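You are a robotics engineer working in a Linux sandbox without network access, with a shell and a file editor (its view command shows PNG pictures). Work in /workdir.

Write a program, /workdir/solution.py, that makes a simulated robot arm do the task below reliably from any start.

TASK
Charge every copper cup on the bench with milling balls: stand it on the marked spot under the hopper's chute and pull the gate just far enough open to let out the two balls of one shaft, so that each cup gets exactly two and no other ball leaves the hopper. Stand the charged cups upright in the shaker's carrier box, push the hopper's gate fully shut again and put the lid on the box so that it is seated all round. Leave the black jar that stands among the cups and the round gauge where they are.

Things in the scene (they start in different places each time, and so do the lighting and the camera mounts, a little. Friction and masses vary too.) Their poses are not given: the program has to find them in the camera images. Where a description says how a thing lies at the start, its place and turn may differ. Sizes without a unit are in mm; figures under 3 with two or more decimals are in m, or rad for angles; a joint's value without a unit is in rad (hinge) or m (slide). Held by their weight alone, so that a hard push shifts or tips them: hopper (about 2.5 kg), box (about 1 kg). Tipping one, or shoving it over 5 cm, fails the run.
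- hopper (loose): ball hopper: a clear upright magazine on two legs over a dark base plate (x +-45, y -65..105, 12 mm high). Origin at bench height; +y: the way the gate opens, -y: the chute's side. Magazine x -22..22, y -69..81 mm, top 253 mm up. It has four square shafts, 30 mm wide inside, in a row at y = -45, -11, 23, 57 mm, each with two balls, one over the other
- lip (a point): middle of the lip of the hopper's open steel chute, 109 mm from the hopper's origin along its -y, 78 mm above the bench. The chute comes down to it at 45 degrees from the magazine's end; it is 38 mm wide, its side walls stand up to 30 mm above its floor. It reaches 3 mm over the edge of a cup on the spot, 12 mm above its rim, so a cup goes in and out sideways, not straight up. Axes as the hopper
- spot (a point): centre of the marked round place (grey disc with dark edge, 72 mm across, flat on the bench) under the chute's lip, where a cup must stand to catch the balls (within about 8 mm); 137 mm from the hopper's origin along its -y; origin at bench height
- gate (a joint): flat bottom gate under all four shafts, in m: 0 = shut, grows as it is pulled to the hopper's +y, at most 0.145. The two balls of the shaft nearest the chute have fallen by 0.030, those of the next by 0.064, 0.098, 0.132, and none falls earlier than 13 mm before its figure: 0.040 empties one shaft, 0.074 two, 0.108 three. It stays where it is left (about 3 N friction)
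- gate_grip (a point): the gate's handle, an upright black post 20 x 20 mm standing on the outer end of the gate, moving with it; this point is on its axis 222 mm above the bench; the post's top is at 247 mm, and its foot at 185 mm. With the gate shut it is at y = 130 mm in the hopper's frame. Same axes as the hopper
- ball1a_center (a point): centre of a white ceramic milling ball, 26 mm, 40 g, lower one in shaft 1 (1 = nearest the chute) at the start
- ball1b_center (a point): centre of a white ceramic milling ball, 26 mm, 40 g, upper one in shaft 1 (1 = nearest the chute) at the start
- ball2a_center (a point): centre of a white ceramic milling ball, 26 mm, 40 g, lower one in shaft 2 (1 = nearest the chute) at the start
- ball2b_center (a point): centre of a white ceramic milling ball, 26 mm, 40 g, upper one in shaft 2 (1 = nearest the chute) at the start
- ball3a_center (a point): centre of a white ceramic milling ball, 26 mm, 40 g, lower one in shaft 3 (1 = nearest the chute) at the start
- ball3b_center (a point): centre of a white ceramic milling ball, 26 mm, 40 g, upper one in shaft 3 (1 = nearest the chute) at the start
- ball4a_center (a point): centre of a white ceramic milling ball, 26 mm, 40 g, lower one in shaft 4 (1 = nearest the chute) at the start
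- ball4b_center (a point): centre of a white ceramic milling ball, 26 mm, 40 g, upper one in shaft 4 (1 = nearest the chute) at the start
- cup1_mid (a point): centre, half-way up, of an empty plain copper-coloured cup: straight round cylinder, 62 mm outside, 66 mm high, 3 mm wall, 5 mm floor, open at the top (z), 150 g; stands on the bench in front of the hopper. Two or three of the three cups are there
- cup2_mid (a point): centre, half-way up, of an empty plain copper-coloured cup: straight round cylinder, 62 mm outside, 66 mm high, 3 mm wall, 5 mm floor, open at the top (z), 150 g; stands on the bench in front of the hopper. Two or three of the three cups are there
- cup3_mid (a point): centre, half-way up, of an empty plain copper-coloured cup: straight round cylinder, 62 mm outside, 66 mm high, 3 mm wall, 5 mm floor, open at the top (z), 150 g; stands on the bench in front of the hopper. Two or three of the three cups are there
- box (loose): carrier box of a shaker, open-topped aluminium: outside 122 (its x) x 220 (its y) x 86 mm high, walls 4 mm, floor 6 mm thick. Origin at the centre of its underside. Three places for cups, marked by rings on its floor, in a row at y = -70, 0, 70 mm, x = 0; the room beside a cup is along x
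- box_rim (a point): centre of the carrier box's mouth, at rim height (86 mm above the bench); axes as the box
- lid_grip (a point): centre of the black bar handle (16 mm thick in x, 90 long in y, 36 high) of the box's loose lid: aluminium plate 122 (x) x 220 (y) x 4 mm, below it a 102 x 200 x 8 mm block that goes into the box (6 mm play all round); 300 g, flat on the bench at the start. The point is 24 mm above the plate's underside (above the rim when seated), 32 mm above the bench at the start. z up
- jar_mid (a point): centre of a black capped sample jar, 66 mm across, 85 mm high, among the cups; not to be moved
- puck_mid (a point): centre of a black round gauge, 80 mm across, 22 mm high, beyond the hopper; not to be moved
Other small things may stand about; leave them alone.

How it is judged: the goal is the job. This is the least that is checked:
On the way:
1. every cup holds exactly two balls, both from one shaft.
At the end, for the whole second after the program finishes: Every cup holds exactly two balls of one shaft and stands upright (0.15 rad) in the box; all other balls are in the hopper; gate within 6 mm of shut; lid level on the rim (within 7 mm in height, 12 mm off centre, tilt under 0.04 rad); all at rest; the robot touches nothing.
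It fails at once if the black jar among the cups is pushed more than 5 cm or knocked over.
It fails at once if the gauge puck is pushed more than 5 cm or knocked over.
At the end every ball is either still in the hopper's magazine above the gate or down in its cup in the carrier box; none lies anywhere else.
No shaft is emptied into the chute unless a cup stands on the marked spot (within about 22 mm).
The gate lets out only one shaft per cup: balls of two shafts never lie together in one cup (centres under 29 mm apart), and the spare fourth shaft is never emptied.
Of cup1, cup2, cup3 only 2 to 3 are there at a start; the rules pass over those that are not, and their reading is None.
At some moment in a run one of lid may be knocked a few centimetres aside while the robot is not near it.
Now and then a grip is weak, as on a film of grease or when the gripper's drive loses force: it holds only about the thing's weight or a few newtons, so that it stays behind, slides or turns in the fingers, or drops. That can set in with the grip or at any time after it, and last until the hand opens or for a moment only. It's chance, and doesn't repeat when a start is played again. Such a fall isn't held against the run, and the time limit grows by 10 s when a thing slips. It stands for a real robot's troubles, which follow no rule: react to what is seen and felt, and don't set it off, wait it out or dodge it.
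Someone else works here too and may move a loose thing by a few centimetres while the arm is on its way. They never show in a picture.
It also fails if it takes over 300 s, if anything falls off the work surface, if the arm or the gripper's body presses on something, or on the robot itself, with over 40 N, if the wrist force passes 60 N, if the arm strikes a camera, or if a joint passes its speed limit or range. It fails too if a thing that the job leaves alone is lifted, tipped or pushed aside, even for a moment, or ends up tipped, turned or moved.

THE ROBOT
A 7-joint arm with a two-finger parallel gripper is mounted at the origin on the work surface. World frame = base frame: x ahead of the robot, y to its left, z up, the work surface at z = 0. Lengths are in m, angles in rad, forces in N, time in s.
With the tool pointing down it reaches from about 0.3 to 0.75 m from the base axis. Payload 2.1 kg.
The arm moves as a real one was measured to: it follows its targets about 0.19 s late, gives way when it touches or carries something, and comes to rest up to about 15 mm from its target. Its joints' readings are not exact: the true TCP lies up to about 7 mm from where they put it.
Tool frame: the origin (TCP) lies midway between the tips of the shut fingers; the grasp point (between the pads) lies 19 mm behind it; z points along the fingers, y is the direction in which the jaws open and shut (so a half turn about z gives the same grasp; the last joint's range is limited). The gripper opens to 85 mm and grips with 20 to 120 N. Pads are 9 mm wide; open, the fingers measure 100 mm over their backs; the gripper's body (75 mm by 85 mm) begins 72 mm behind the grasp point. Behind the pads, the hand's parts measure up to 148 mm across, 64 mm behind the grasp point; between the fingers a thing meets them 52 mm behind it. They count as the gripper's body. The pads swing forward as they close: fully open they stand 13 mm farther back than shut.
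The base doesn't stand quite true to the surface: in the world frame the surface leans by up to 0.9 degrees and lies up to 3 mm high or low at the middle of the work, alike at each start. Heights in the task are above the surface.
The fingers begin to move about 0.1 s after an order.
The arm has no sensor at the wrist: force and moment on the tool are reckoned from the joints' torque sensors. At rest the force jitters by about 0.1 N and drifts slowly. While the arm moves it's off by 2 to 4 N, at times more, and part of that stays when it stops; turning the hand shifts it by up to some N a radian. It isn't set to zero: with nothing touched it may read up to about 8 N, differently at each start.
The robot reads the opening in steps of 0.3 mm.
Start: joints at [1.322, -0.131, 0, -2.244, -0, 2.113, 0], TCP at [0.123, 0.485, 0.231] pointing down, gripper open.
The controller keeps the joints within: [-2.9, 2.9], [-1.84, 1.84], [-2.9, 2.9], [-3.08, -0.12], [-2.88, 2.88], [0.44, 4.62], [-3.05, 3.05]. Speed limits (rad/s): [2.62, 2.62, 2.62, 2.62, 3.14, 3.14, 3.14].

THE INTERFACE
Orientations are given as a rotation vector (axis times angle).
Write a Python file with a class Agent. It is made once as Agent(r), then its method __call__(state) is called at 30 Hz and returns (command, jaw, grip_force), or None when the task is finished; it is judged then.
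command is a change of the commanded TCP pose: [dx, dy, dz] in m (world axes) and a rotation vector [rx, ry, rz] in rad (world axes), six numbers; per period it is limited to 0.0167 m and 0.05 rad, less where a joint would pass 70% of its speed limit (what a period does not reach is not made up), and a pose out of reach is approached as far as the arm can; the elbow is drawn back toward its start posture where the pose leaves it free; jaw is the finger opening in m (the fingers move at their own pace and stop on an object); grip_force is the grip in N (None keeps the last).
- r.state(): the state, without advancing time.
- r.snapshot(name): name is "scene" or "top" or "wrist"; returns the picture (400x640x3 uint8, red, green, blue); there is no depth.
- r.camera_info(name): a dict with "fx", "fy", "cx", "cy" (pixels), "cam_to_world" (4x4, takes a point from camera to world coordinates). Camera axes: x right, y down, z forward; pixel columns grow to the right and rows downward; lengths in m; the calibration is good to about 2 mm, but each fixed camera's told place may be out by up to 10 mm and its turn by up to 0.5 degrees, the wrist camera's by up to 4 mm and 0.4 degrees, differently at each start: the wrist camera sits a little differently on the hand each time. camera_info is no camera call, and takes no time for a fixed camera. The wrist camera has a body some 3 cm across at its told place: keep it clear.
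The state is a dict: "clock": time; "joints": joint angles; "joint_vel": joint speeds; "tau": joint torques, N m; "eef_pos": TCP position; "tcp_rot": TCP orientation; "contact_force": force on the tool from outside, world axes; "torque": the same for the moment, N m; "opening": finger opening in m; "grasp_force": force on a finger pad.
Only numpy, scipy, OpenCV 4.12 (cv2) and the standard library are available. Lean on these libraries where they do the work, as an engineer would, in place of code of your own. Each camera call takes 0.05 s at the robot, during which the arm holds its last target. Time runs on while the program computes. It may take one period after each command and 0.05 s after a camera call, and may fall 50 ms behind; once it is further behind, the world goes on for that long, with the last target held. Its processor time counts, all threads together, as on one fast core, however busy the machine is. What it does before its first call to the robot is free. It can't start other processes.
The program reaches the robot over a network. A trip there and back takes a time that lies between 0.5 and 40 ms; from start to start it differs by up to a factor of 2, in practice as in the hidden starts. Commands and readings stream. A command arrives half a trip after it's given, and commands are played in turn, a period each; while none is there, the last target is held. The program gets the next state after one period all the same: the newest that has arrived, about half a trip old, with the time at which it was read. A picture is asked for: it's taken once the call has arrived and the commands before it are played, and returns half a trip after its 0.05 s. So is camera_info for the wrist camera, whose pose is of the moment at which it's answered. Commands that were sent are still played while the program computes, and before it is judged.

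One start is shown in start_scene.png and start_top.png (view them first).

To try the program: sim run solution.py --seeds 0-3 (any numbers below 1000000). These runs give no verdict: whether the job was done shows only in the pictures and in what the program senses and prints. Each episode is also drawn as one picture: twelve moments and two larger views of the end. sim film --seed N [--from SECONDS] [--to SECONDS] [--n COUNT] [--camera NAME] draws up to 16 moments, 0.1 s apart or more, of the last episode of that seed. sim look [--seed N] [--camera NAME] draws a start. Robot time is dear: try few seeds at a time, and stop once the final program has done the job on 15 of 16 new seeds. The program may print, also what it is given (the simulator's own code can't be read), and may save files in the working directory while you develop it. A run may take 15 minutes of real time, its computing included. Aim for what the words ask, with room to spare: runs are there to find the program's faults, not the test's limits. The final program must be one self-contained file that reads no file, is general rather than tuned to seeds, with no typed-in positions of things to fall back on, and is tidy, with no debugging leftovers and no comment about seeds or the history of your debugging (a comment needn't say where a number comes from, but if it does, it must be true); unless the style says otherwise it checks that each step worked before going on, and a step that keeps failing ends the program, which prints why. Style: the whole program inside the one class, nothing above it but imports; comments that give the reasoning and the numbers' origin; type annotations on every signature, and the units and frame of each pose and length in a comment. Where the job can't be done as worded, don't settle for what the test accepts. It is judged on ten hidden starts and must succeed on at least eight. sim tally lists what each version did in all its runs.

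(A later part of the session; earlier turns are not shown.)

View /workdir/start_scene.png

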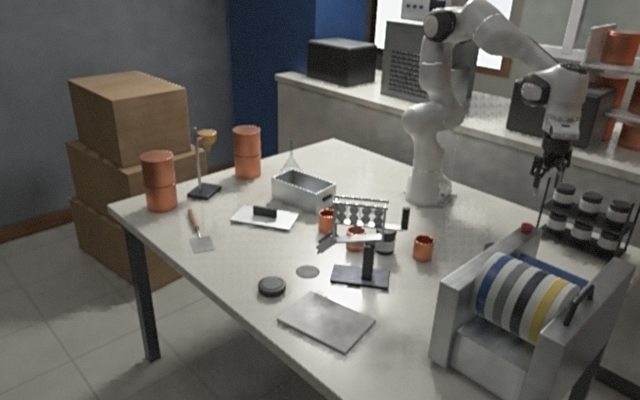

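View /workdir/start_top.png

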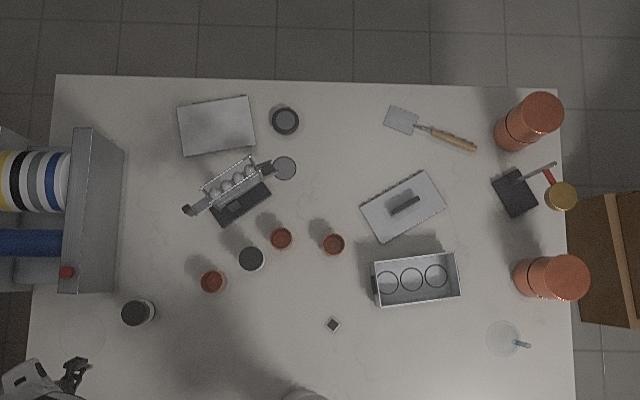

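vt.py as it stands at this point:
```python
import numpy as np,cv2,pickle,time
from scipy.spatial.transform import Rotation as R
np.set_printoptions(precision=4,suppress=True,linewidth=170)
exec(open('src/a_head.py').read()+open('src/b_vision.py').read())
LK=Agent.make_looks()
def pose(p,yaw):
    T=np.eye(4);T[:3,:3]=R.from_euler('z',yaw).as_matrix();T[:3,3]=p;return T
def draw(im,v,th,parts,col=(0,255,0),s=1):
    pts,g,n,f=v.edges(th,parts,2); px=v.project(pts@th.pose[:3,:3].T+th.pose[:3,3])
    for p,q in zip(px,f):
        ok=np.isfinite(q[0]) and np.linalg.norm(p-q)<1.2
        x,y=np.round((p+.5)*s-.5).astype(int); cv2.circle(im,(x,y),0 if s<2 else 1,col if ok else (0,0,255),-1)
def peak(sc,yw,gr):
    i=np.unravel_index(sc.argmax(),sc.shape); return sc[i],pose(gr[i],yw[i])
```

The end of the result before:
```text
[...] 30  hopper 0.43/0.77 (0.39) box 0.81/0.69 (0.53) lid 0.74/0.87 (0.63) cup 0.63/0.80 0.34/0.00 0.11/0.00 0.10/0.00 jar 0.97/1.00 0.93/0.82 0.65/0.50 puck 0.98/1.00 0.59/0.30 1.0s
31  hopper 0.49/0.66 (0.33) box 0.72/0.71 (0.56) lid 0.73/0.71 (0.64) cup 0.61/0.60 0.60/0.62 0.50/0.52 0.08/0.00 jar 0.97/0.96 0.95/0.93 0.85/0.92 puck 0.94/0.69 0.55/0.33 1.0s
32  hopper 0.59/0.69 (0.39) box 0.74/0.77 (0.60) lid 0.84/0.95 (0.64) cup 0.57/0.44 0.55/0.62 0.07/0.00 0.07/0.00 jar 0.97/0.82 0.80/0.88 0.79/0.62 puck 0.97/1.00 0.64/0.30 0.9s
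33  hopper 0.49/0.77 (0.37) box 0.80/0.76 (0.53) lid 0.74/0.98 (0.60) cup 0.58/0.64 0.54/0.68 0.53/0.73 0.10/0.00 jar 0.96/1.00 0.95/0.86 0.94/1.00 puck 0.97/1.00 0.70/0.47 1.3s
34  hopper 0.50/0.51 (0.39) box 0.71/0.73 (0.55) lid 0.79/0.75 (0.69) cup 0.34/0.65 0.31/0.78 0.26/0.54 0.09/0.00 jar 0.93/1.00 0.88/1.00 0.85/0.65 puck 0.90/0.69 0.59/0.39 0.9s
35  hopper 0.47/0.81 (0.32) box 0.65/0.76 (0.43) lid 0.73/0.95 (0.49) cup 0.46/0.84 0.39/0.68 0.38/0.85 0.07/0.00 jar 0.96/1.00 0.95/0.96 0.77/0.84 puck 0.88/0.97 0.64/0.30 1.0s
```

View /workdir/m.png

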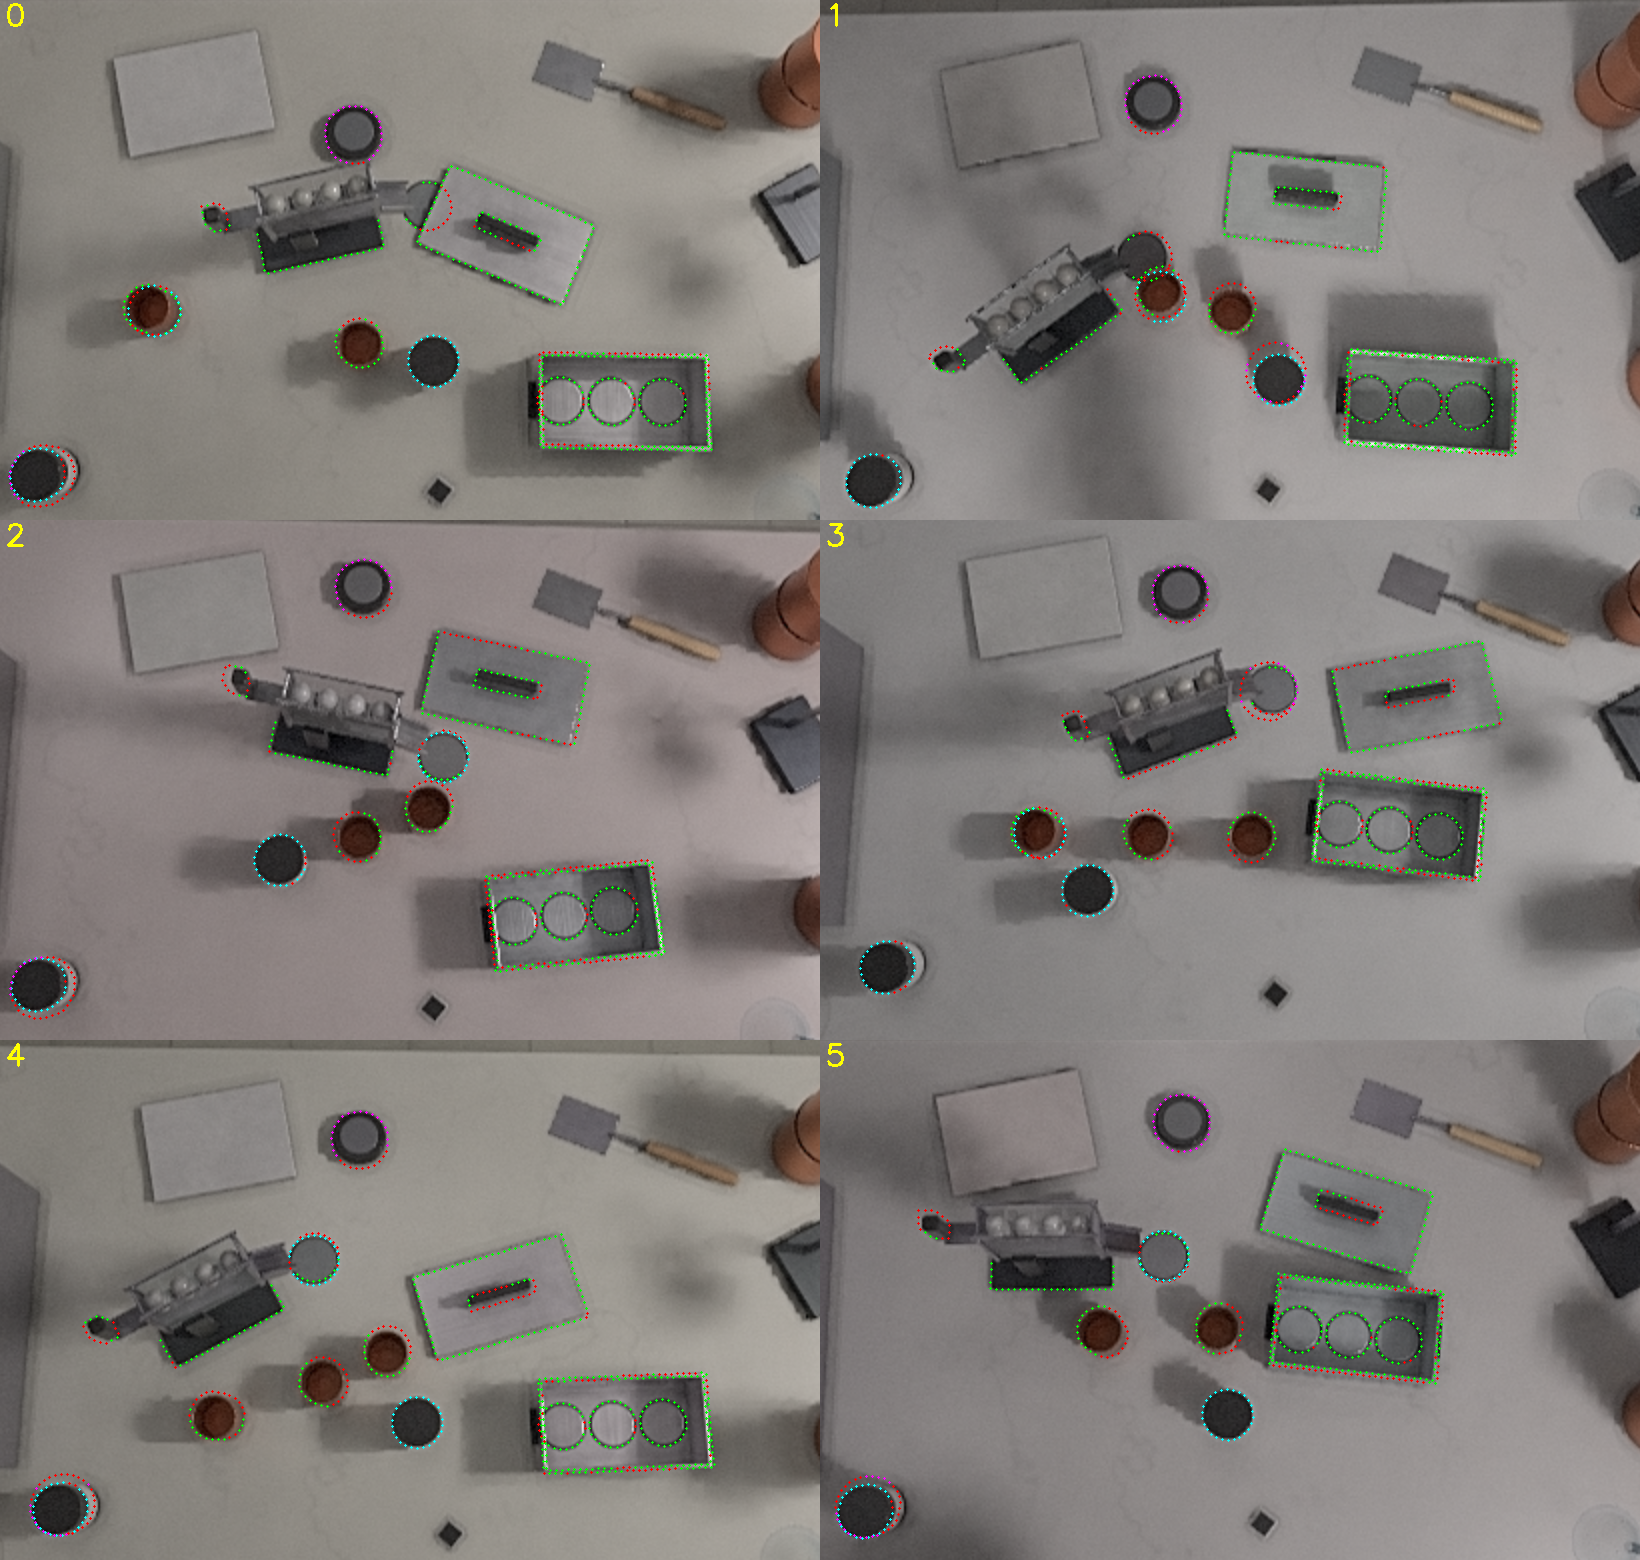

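```bash
cd /workdir; cat > t9.py <<'E'
from vt import *
def boxe(x0,x1,y0,y1,z0,z1):
    c=np.array([(x,y,z) for x in (x0,x1) for y in (y0,y1) for z in (z0,z1)])/1e3
    return [(c[i],c[j]) for i in range(8) for j in range(i) if bin(i^j).count('1')==1]
W=boxe(-22,22,-69,81,118,253)+boxe(-10,10,120,140,185,247)+boxe(-45,45,-65,105,0,12)
for x in (-19,19):
    p=np.array([(x,-109,78),(x,-69,118),(x,-90,139),(x,-130,99)])/1e3; W+=[(p[i],p[i-1]) for i in range(4)]
ims=[];HV=[]
for name in ('p0','q'):
  rec,log=pickle.load(open(f'data/{name}.pkl','rb')); ci=rec[0][2]
  v=Agent.View(rec[0][1],ci,ci['cam_to_world']); th=[]
  for k,yaws,n in (('hopper',np.arange(-1.2,1.2,.05),1),('box',np.arange(-1.57,1.57,.05),1),('lid',np.arange(-1.57,1.57,.05),1),('cup',[0],2 if name=='p0' else 3),('jar',[0],2),('puck',[0],1)):
        sc,yw,gr=v.search(LK[k],np.array([.55,-.0,0]),(.33,.5),yaws,.003)
        for i in range(n):
            b,P=peak(sc,yw,gr); sc[np.linalg.norm(gr[...,:2]-P[:2,3],axis=-1)<.05]=-1
            th.append(v.fit(Agent.Thing(k,P),LK[k],(.005,.005,0,0,0,.05,0),(2,2)))
  n,im,ci,st=rec[2];T=pose(st['eef_pos'],0);T[:3,:3]=R.from_rotvec(st['tcp_rot']).as_matrix();M=np.linalg.inv(T)@ci['cam_to_world']
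  pads=[Agent.Part(Agent.oblong(.004,y-.0005,y+.0005),-.059,-.015,'dark') for y in (-.0432,.0432)]
  v=Agent.View(im,ci,M); c=max([v.fit(Agent.Thing('pads',pose((x,y,0),0)),pads,(.005,.005,.003,0,0,0,0),(6,4,2,2)) for x in (-.002,.002) for y in (-.002,.002)],key=lambda t:t.support)
  fix=np.linalg.inv(M)@np.linalg.inv(c.pose)@M; print(c.pose[:3,3],c.support)
  res={}
  for n,im,ci,st in [r for r in rec[3:] if r[0]=='wrist'][:6]:
    v=Agent.View(im,ci,ci['cam_to_world']@fix); o=cv2.resize(im[...,::-1],None,fx=2,fy=2)
    for poly in ([(0,400),(90,320),(170,305),(215,255),(262,255),(245,335),(310,375),(445,375),(480,335),(440,255),(480,255),(560,305),(640,330),(640,400)],): cv2.fillPoly(v.clear,[np.array(poly)],0)
    for i,t in enumerate(th):
        if t.kind in('hopper','box','lid'): yaws=t.yaw+np.arange(-.1,.11,.025)
        else: yaws=[0]
        b,P=peak(*v.search(LK[t.kind],t.pose[:3,3],(.035,.035),yaws,.002))
        f=v.fit(Agent.Thing(t.kind,P),LK[t.kind],(.005,.005,.005,.01,.01,.05,0))
        if f.support>.3:
            draw(o,v,f,LK[t.kind],s=2); res.setdefault(i,[]).append(np.r_[f.pose[:3,3]*1e3,f.yaw*57.3,f.pose[:2,2]*57.3,b,f.support])
            if t.kind=='hopper':
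                HV.append((im,v,f))
                for a,b in W: cv2.line(o,*[tuple(((v.project(f.at(*p))+.5)*2).astype(int).tolist()) for p in (a,b)],(255,160,0),1,cv2.LINE_AA)
    ims.append(o)
  for i in sorted(res): print(th[i].kind,th[i].xy*1e3); print(np.array(res[i]).round(2))
cv2.imwrite('m.png',np.vstack([ims[4],ims[5]]));cv2.imwrite('m2.png',np.vstack([ims[6],ims[9]]))
E
python3 t9.py
```

View /workdir/m.png

View /workdir/m2.png

```text
[ 0.002  -0.0009 -0.0009] 0.9274193548387096
hopper [613.1159  70.486 ]
[[609.5   43.82   1.    11.73  -0.13   0.07   0.4    0.46]
 [605.8   44.4    1.35  11.79   0.06  -0.02   0.54   0.63]
 [605.78  39.25   1.03  11.77   0.04   0.04   0.29   0.55]
 [607.39  50.06   0.88  11.07   0.09  -0.06   0.38   0.61]
 [607.09  50.75  -1.49  11.58  -0.43   0.24   0.43   0.63]]
box [ 364.7062 -312.7827]
[[ 348.03 -333.29    6.29   -2.74    0.05    0.23    0.71    0.93]
 [ 350.17 -326.84    2.41   -2.65    0.39    0.65    0.87    0.95]
 [ 350.35 -321.9    -0.1    -2.9     0.15    0.04    0.28    0.79]
 [ 361.93 -287.53    0.43    0.45   -0.06   -0.02    0.09    0.55]]
lid [ 597.7574 -173.0593]
[[ 587.28 -203.64    6.68  -24.71   -0.55    0.44    0.66    0.73]
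 [ 585.42 -199.28    3.13  -24.99   -0.03    0.11    0.59    0.83]
 [ 585.75 -195.97   -0.88  -25.22   -0.03    0.11    0.62    0.57]
 [ 588.02 -190.97   -3.26  -25.34    0.08   -0.02    0.77    0.77]
 [ 585.46 -193.65    7.12  -25.14    0.02    0.41    0.85    0.82]]
cup [445.1607  31.3083]
[[436.02  10.12   0.84   0.01   0.01  -0.01   0.51   0.58]
 [434.49  10.34  -0.2   -0.03  -0.01   0.     0.52   0.64]
 [434.96  10.55  -0.8   -0.04  -0.01  -0.01   0.49   0.47]
 [437.99  17.18  -3.21   0.06  -0.07  -0.11   0.52   0.71]
 [434.77  16.35   0.08  -0.06  -0.01   0.03   0.56   0.71]]
cup [493.4543 313.2497]
[[493.13 290.25  -1.66  -0.03  -0.01  -0.07   0.53   0.76]
 [490.3  283.36  -1.14  -0.02  -0.    -0.02   0.5    0.49]
 [493.17 295.6   -3.26   0.06   0.01  -0.12   0.53   0.76]]
jar [418.3313 -66.4609]
[[409.46 -87.82   0.09   0.01   0.02  -0.03   0.8    0.69]
 [408.78 -85.15  -2.99   0.01   0.01  -0.01   0.96   0.98]
 [409.41 -82.87  -1.3   -0.02  -0.02  -0.01   0.67   0.57]
 [411.22 -79.32  -0.33   0.04  -0.03  -0.02   0.62   0.55]
 [406.95 -80.9   -0.1   -0.03  -0.02  -0.02   0.51   0.58]]
jar [279.169  442.6494]
[[284.19 423.23  -1.49   0.03   0.02  -0.06   0.74   0.64]]
puck [744.2805  39.9947]
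[[733.53  10.67   1.12   0.03  -0.     0.01   0.36   0.35]
 [729.06  27.56   0.03   0.     0.     0.     0.24   0.36]
 [737.89  15.58  -0.37  -0.03   0.    -0.     0.36   0.45]]
[-0.0001  0.0002 -0.0017] 0.9596774193548387
hopper [622.4344  54.6634]
[[621.34  44.75  -0.01  20.4   -0.37   0.3    0.5    0.66]
 [619.35  51.82   0.11  21.9    0.13   0.45   0.7    0.57]
 [618.84  50.65   1.17  22.4    0.02  -0.12   0.62   0.6 ]
 [624.48  42.53  -1.52  20.82   0.08  -0.07   0.49   0.83]
 [620.82  56.79  -7.61  20.87   0.24   0.19   0.47   0.85]
 [622.31  48.61   0.16  20.39   0.06  -0.07   0.49   0.86]]
box [ 473.2216 -243.0605]
[[ 463.41 -244.57   -0.72   -7.42   -0.05    0.1     0.18    0.44]
 [ 459.03 -235.88    1.6   -10.23    0.04   -0.01    0.11    0.37]
 [ 464.78 -239.31    0.59   -7.47    0.08    0.06    0.12    0.46]
 [ 465.15 -248.79    4.22   -6.98    0.06    0.53    0.49    0.86]
 [ 464.5  -238.43    4.03   -7.53    0.3     0.3     0.14    0.81]
 [ 464.47 -242.94    3.53   -7.45    0.09    0.33    0.38    0.85]]
lid [ 666.5795 -282.6227]
[[ 651.38 -274.29    0.79    9.23    0.02   -0.03    0.42    0.79]
 [ 652.38 -259.81    1.87    9.97   -0.21    0.01    0.42    0.69]
 [ 656.78 -260.81   -1.1    10.25    0.15   -0.02    0.32    0.62]
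 [ 653.67 -273.67    3.69    9.98   -0.22    0.      0.48    0.75]
 [ 654.51 -272.31    2.01    9.69   -0.01   -0.03    0.29    0.69]]
cup [459.4648 -48.5695]
[[451.61 -52.12  -0.68  -0.01   0.08   0.07   0.52   0.76]
 [452.22 -42.6    1.23  -0.03   0.03  -0.01   0.28   0.76]
 [442.93 -23.94  -3.58  -0.01  -0.07   0.16   0.56   0.85]
 [441.56 -29.57   0.51   0.06  -0.01  -0.     0.58   0.74]
 [437.28 -17.63  -4.19  -0.05   0.17   0.13   0.61   0.89]
 [442.46 -24.95  -1.77  -0.08   0.02  -0.05   0.52   0.62]]
cup [452.7315  95.6879]
[[453.61  92.54   0.02   0.03   0.04   0.03   0.6    0.78]
 [452.34  99.13  -0.19   0.     0.02  -0.01   0.23   1.  ]
 [454.97  98.53  -4.22  -0.03  -0.21   0.06   0.57   0.75]
 [454.45  90.22  -2.4   -0.05   0.    -0.07   0.53   0.68]
 [450.69  98.86  -0.22  -0.06   0.04   0.02   0.37   0.76]
 [455.91  92.46  -0.76  -0.07   0.    -0.02   0.45   0.46]]
cup [456.222  248.5561]
[[461.77 245.17  -4.13   0.     0.02  -0.16   0.55   0.84]
 [458.52 251.17  -0.2   -0.13   0.03  -0.     0.33   0.9 ]
 [462.13 254.28  -7.58   0.04  -0.02  -0.14   0.61   0.85]
 [463.69 240.74  -0.28  -0.04  -0.01  -0.01   0.27   0.88]
 [457.81 250.63  -0.85  -0.08   0.    -0.01   0.25   0.91]
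 [464.37 243.74   0.9    0.01   0.     0.01   0.06   0.44]]
jar [378.5898 170.4304]
[[393.45 161.63   0.7    0.06  -0.06   0.02   0.2    0.52]
 [379.21 173.7   -1.79   0.16  -0.02   0.01   0.53   0.84]
 [382.16 163.92  -1.82   0.06  -0.02  -0.01   0.83   0.59]]
puck [810.8983  62.9991]
[[808.15  46.95   2.21   0.05   0.01  -0.01   0.46   0.54]
 [809.38  55.63   0.71   0.01  -0.01  -0.     0.27   0.46]
 [802.28  51.76  -0.78   0.04  -0.02  -0.02   0.63   0.37]
 [807.66  48.49   0.2    0.01  -0.02   0.01   0.8    0.5 ]]
```

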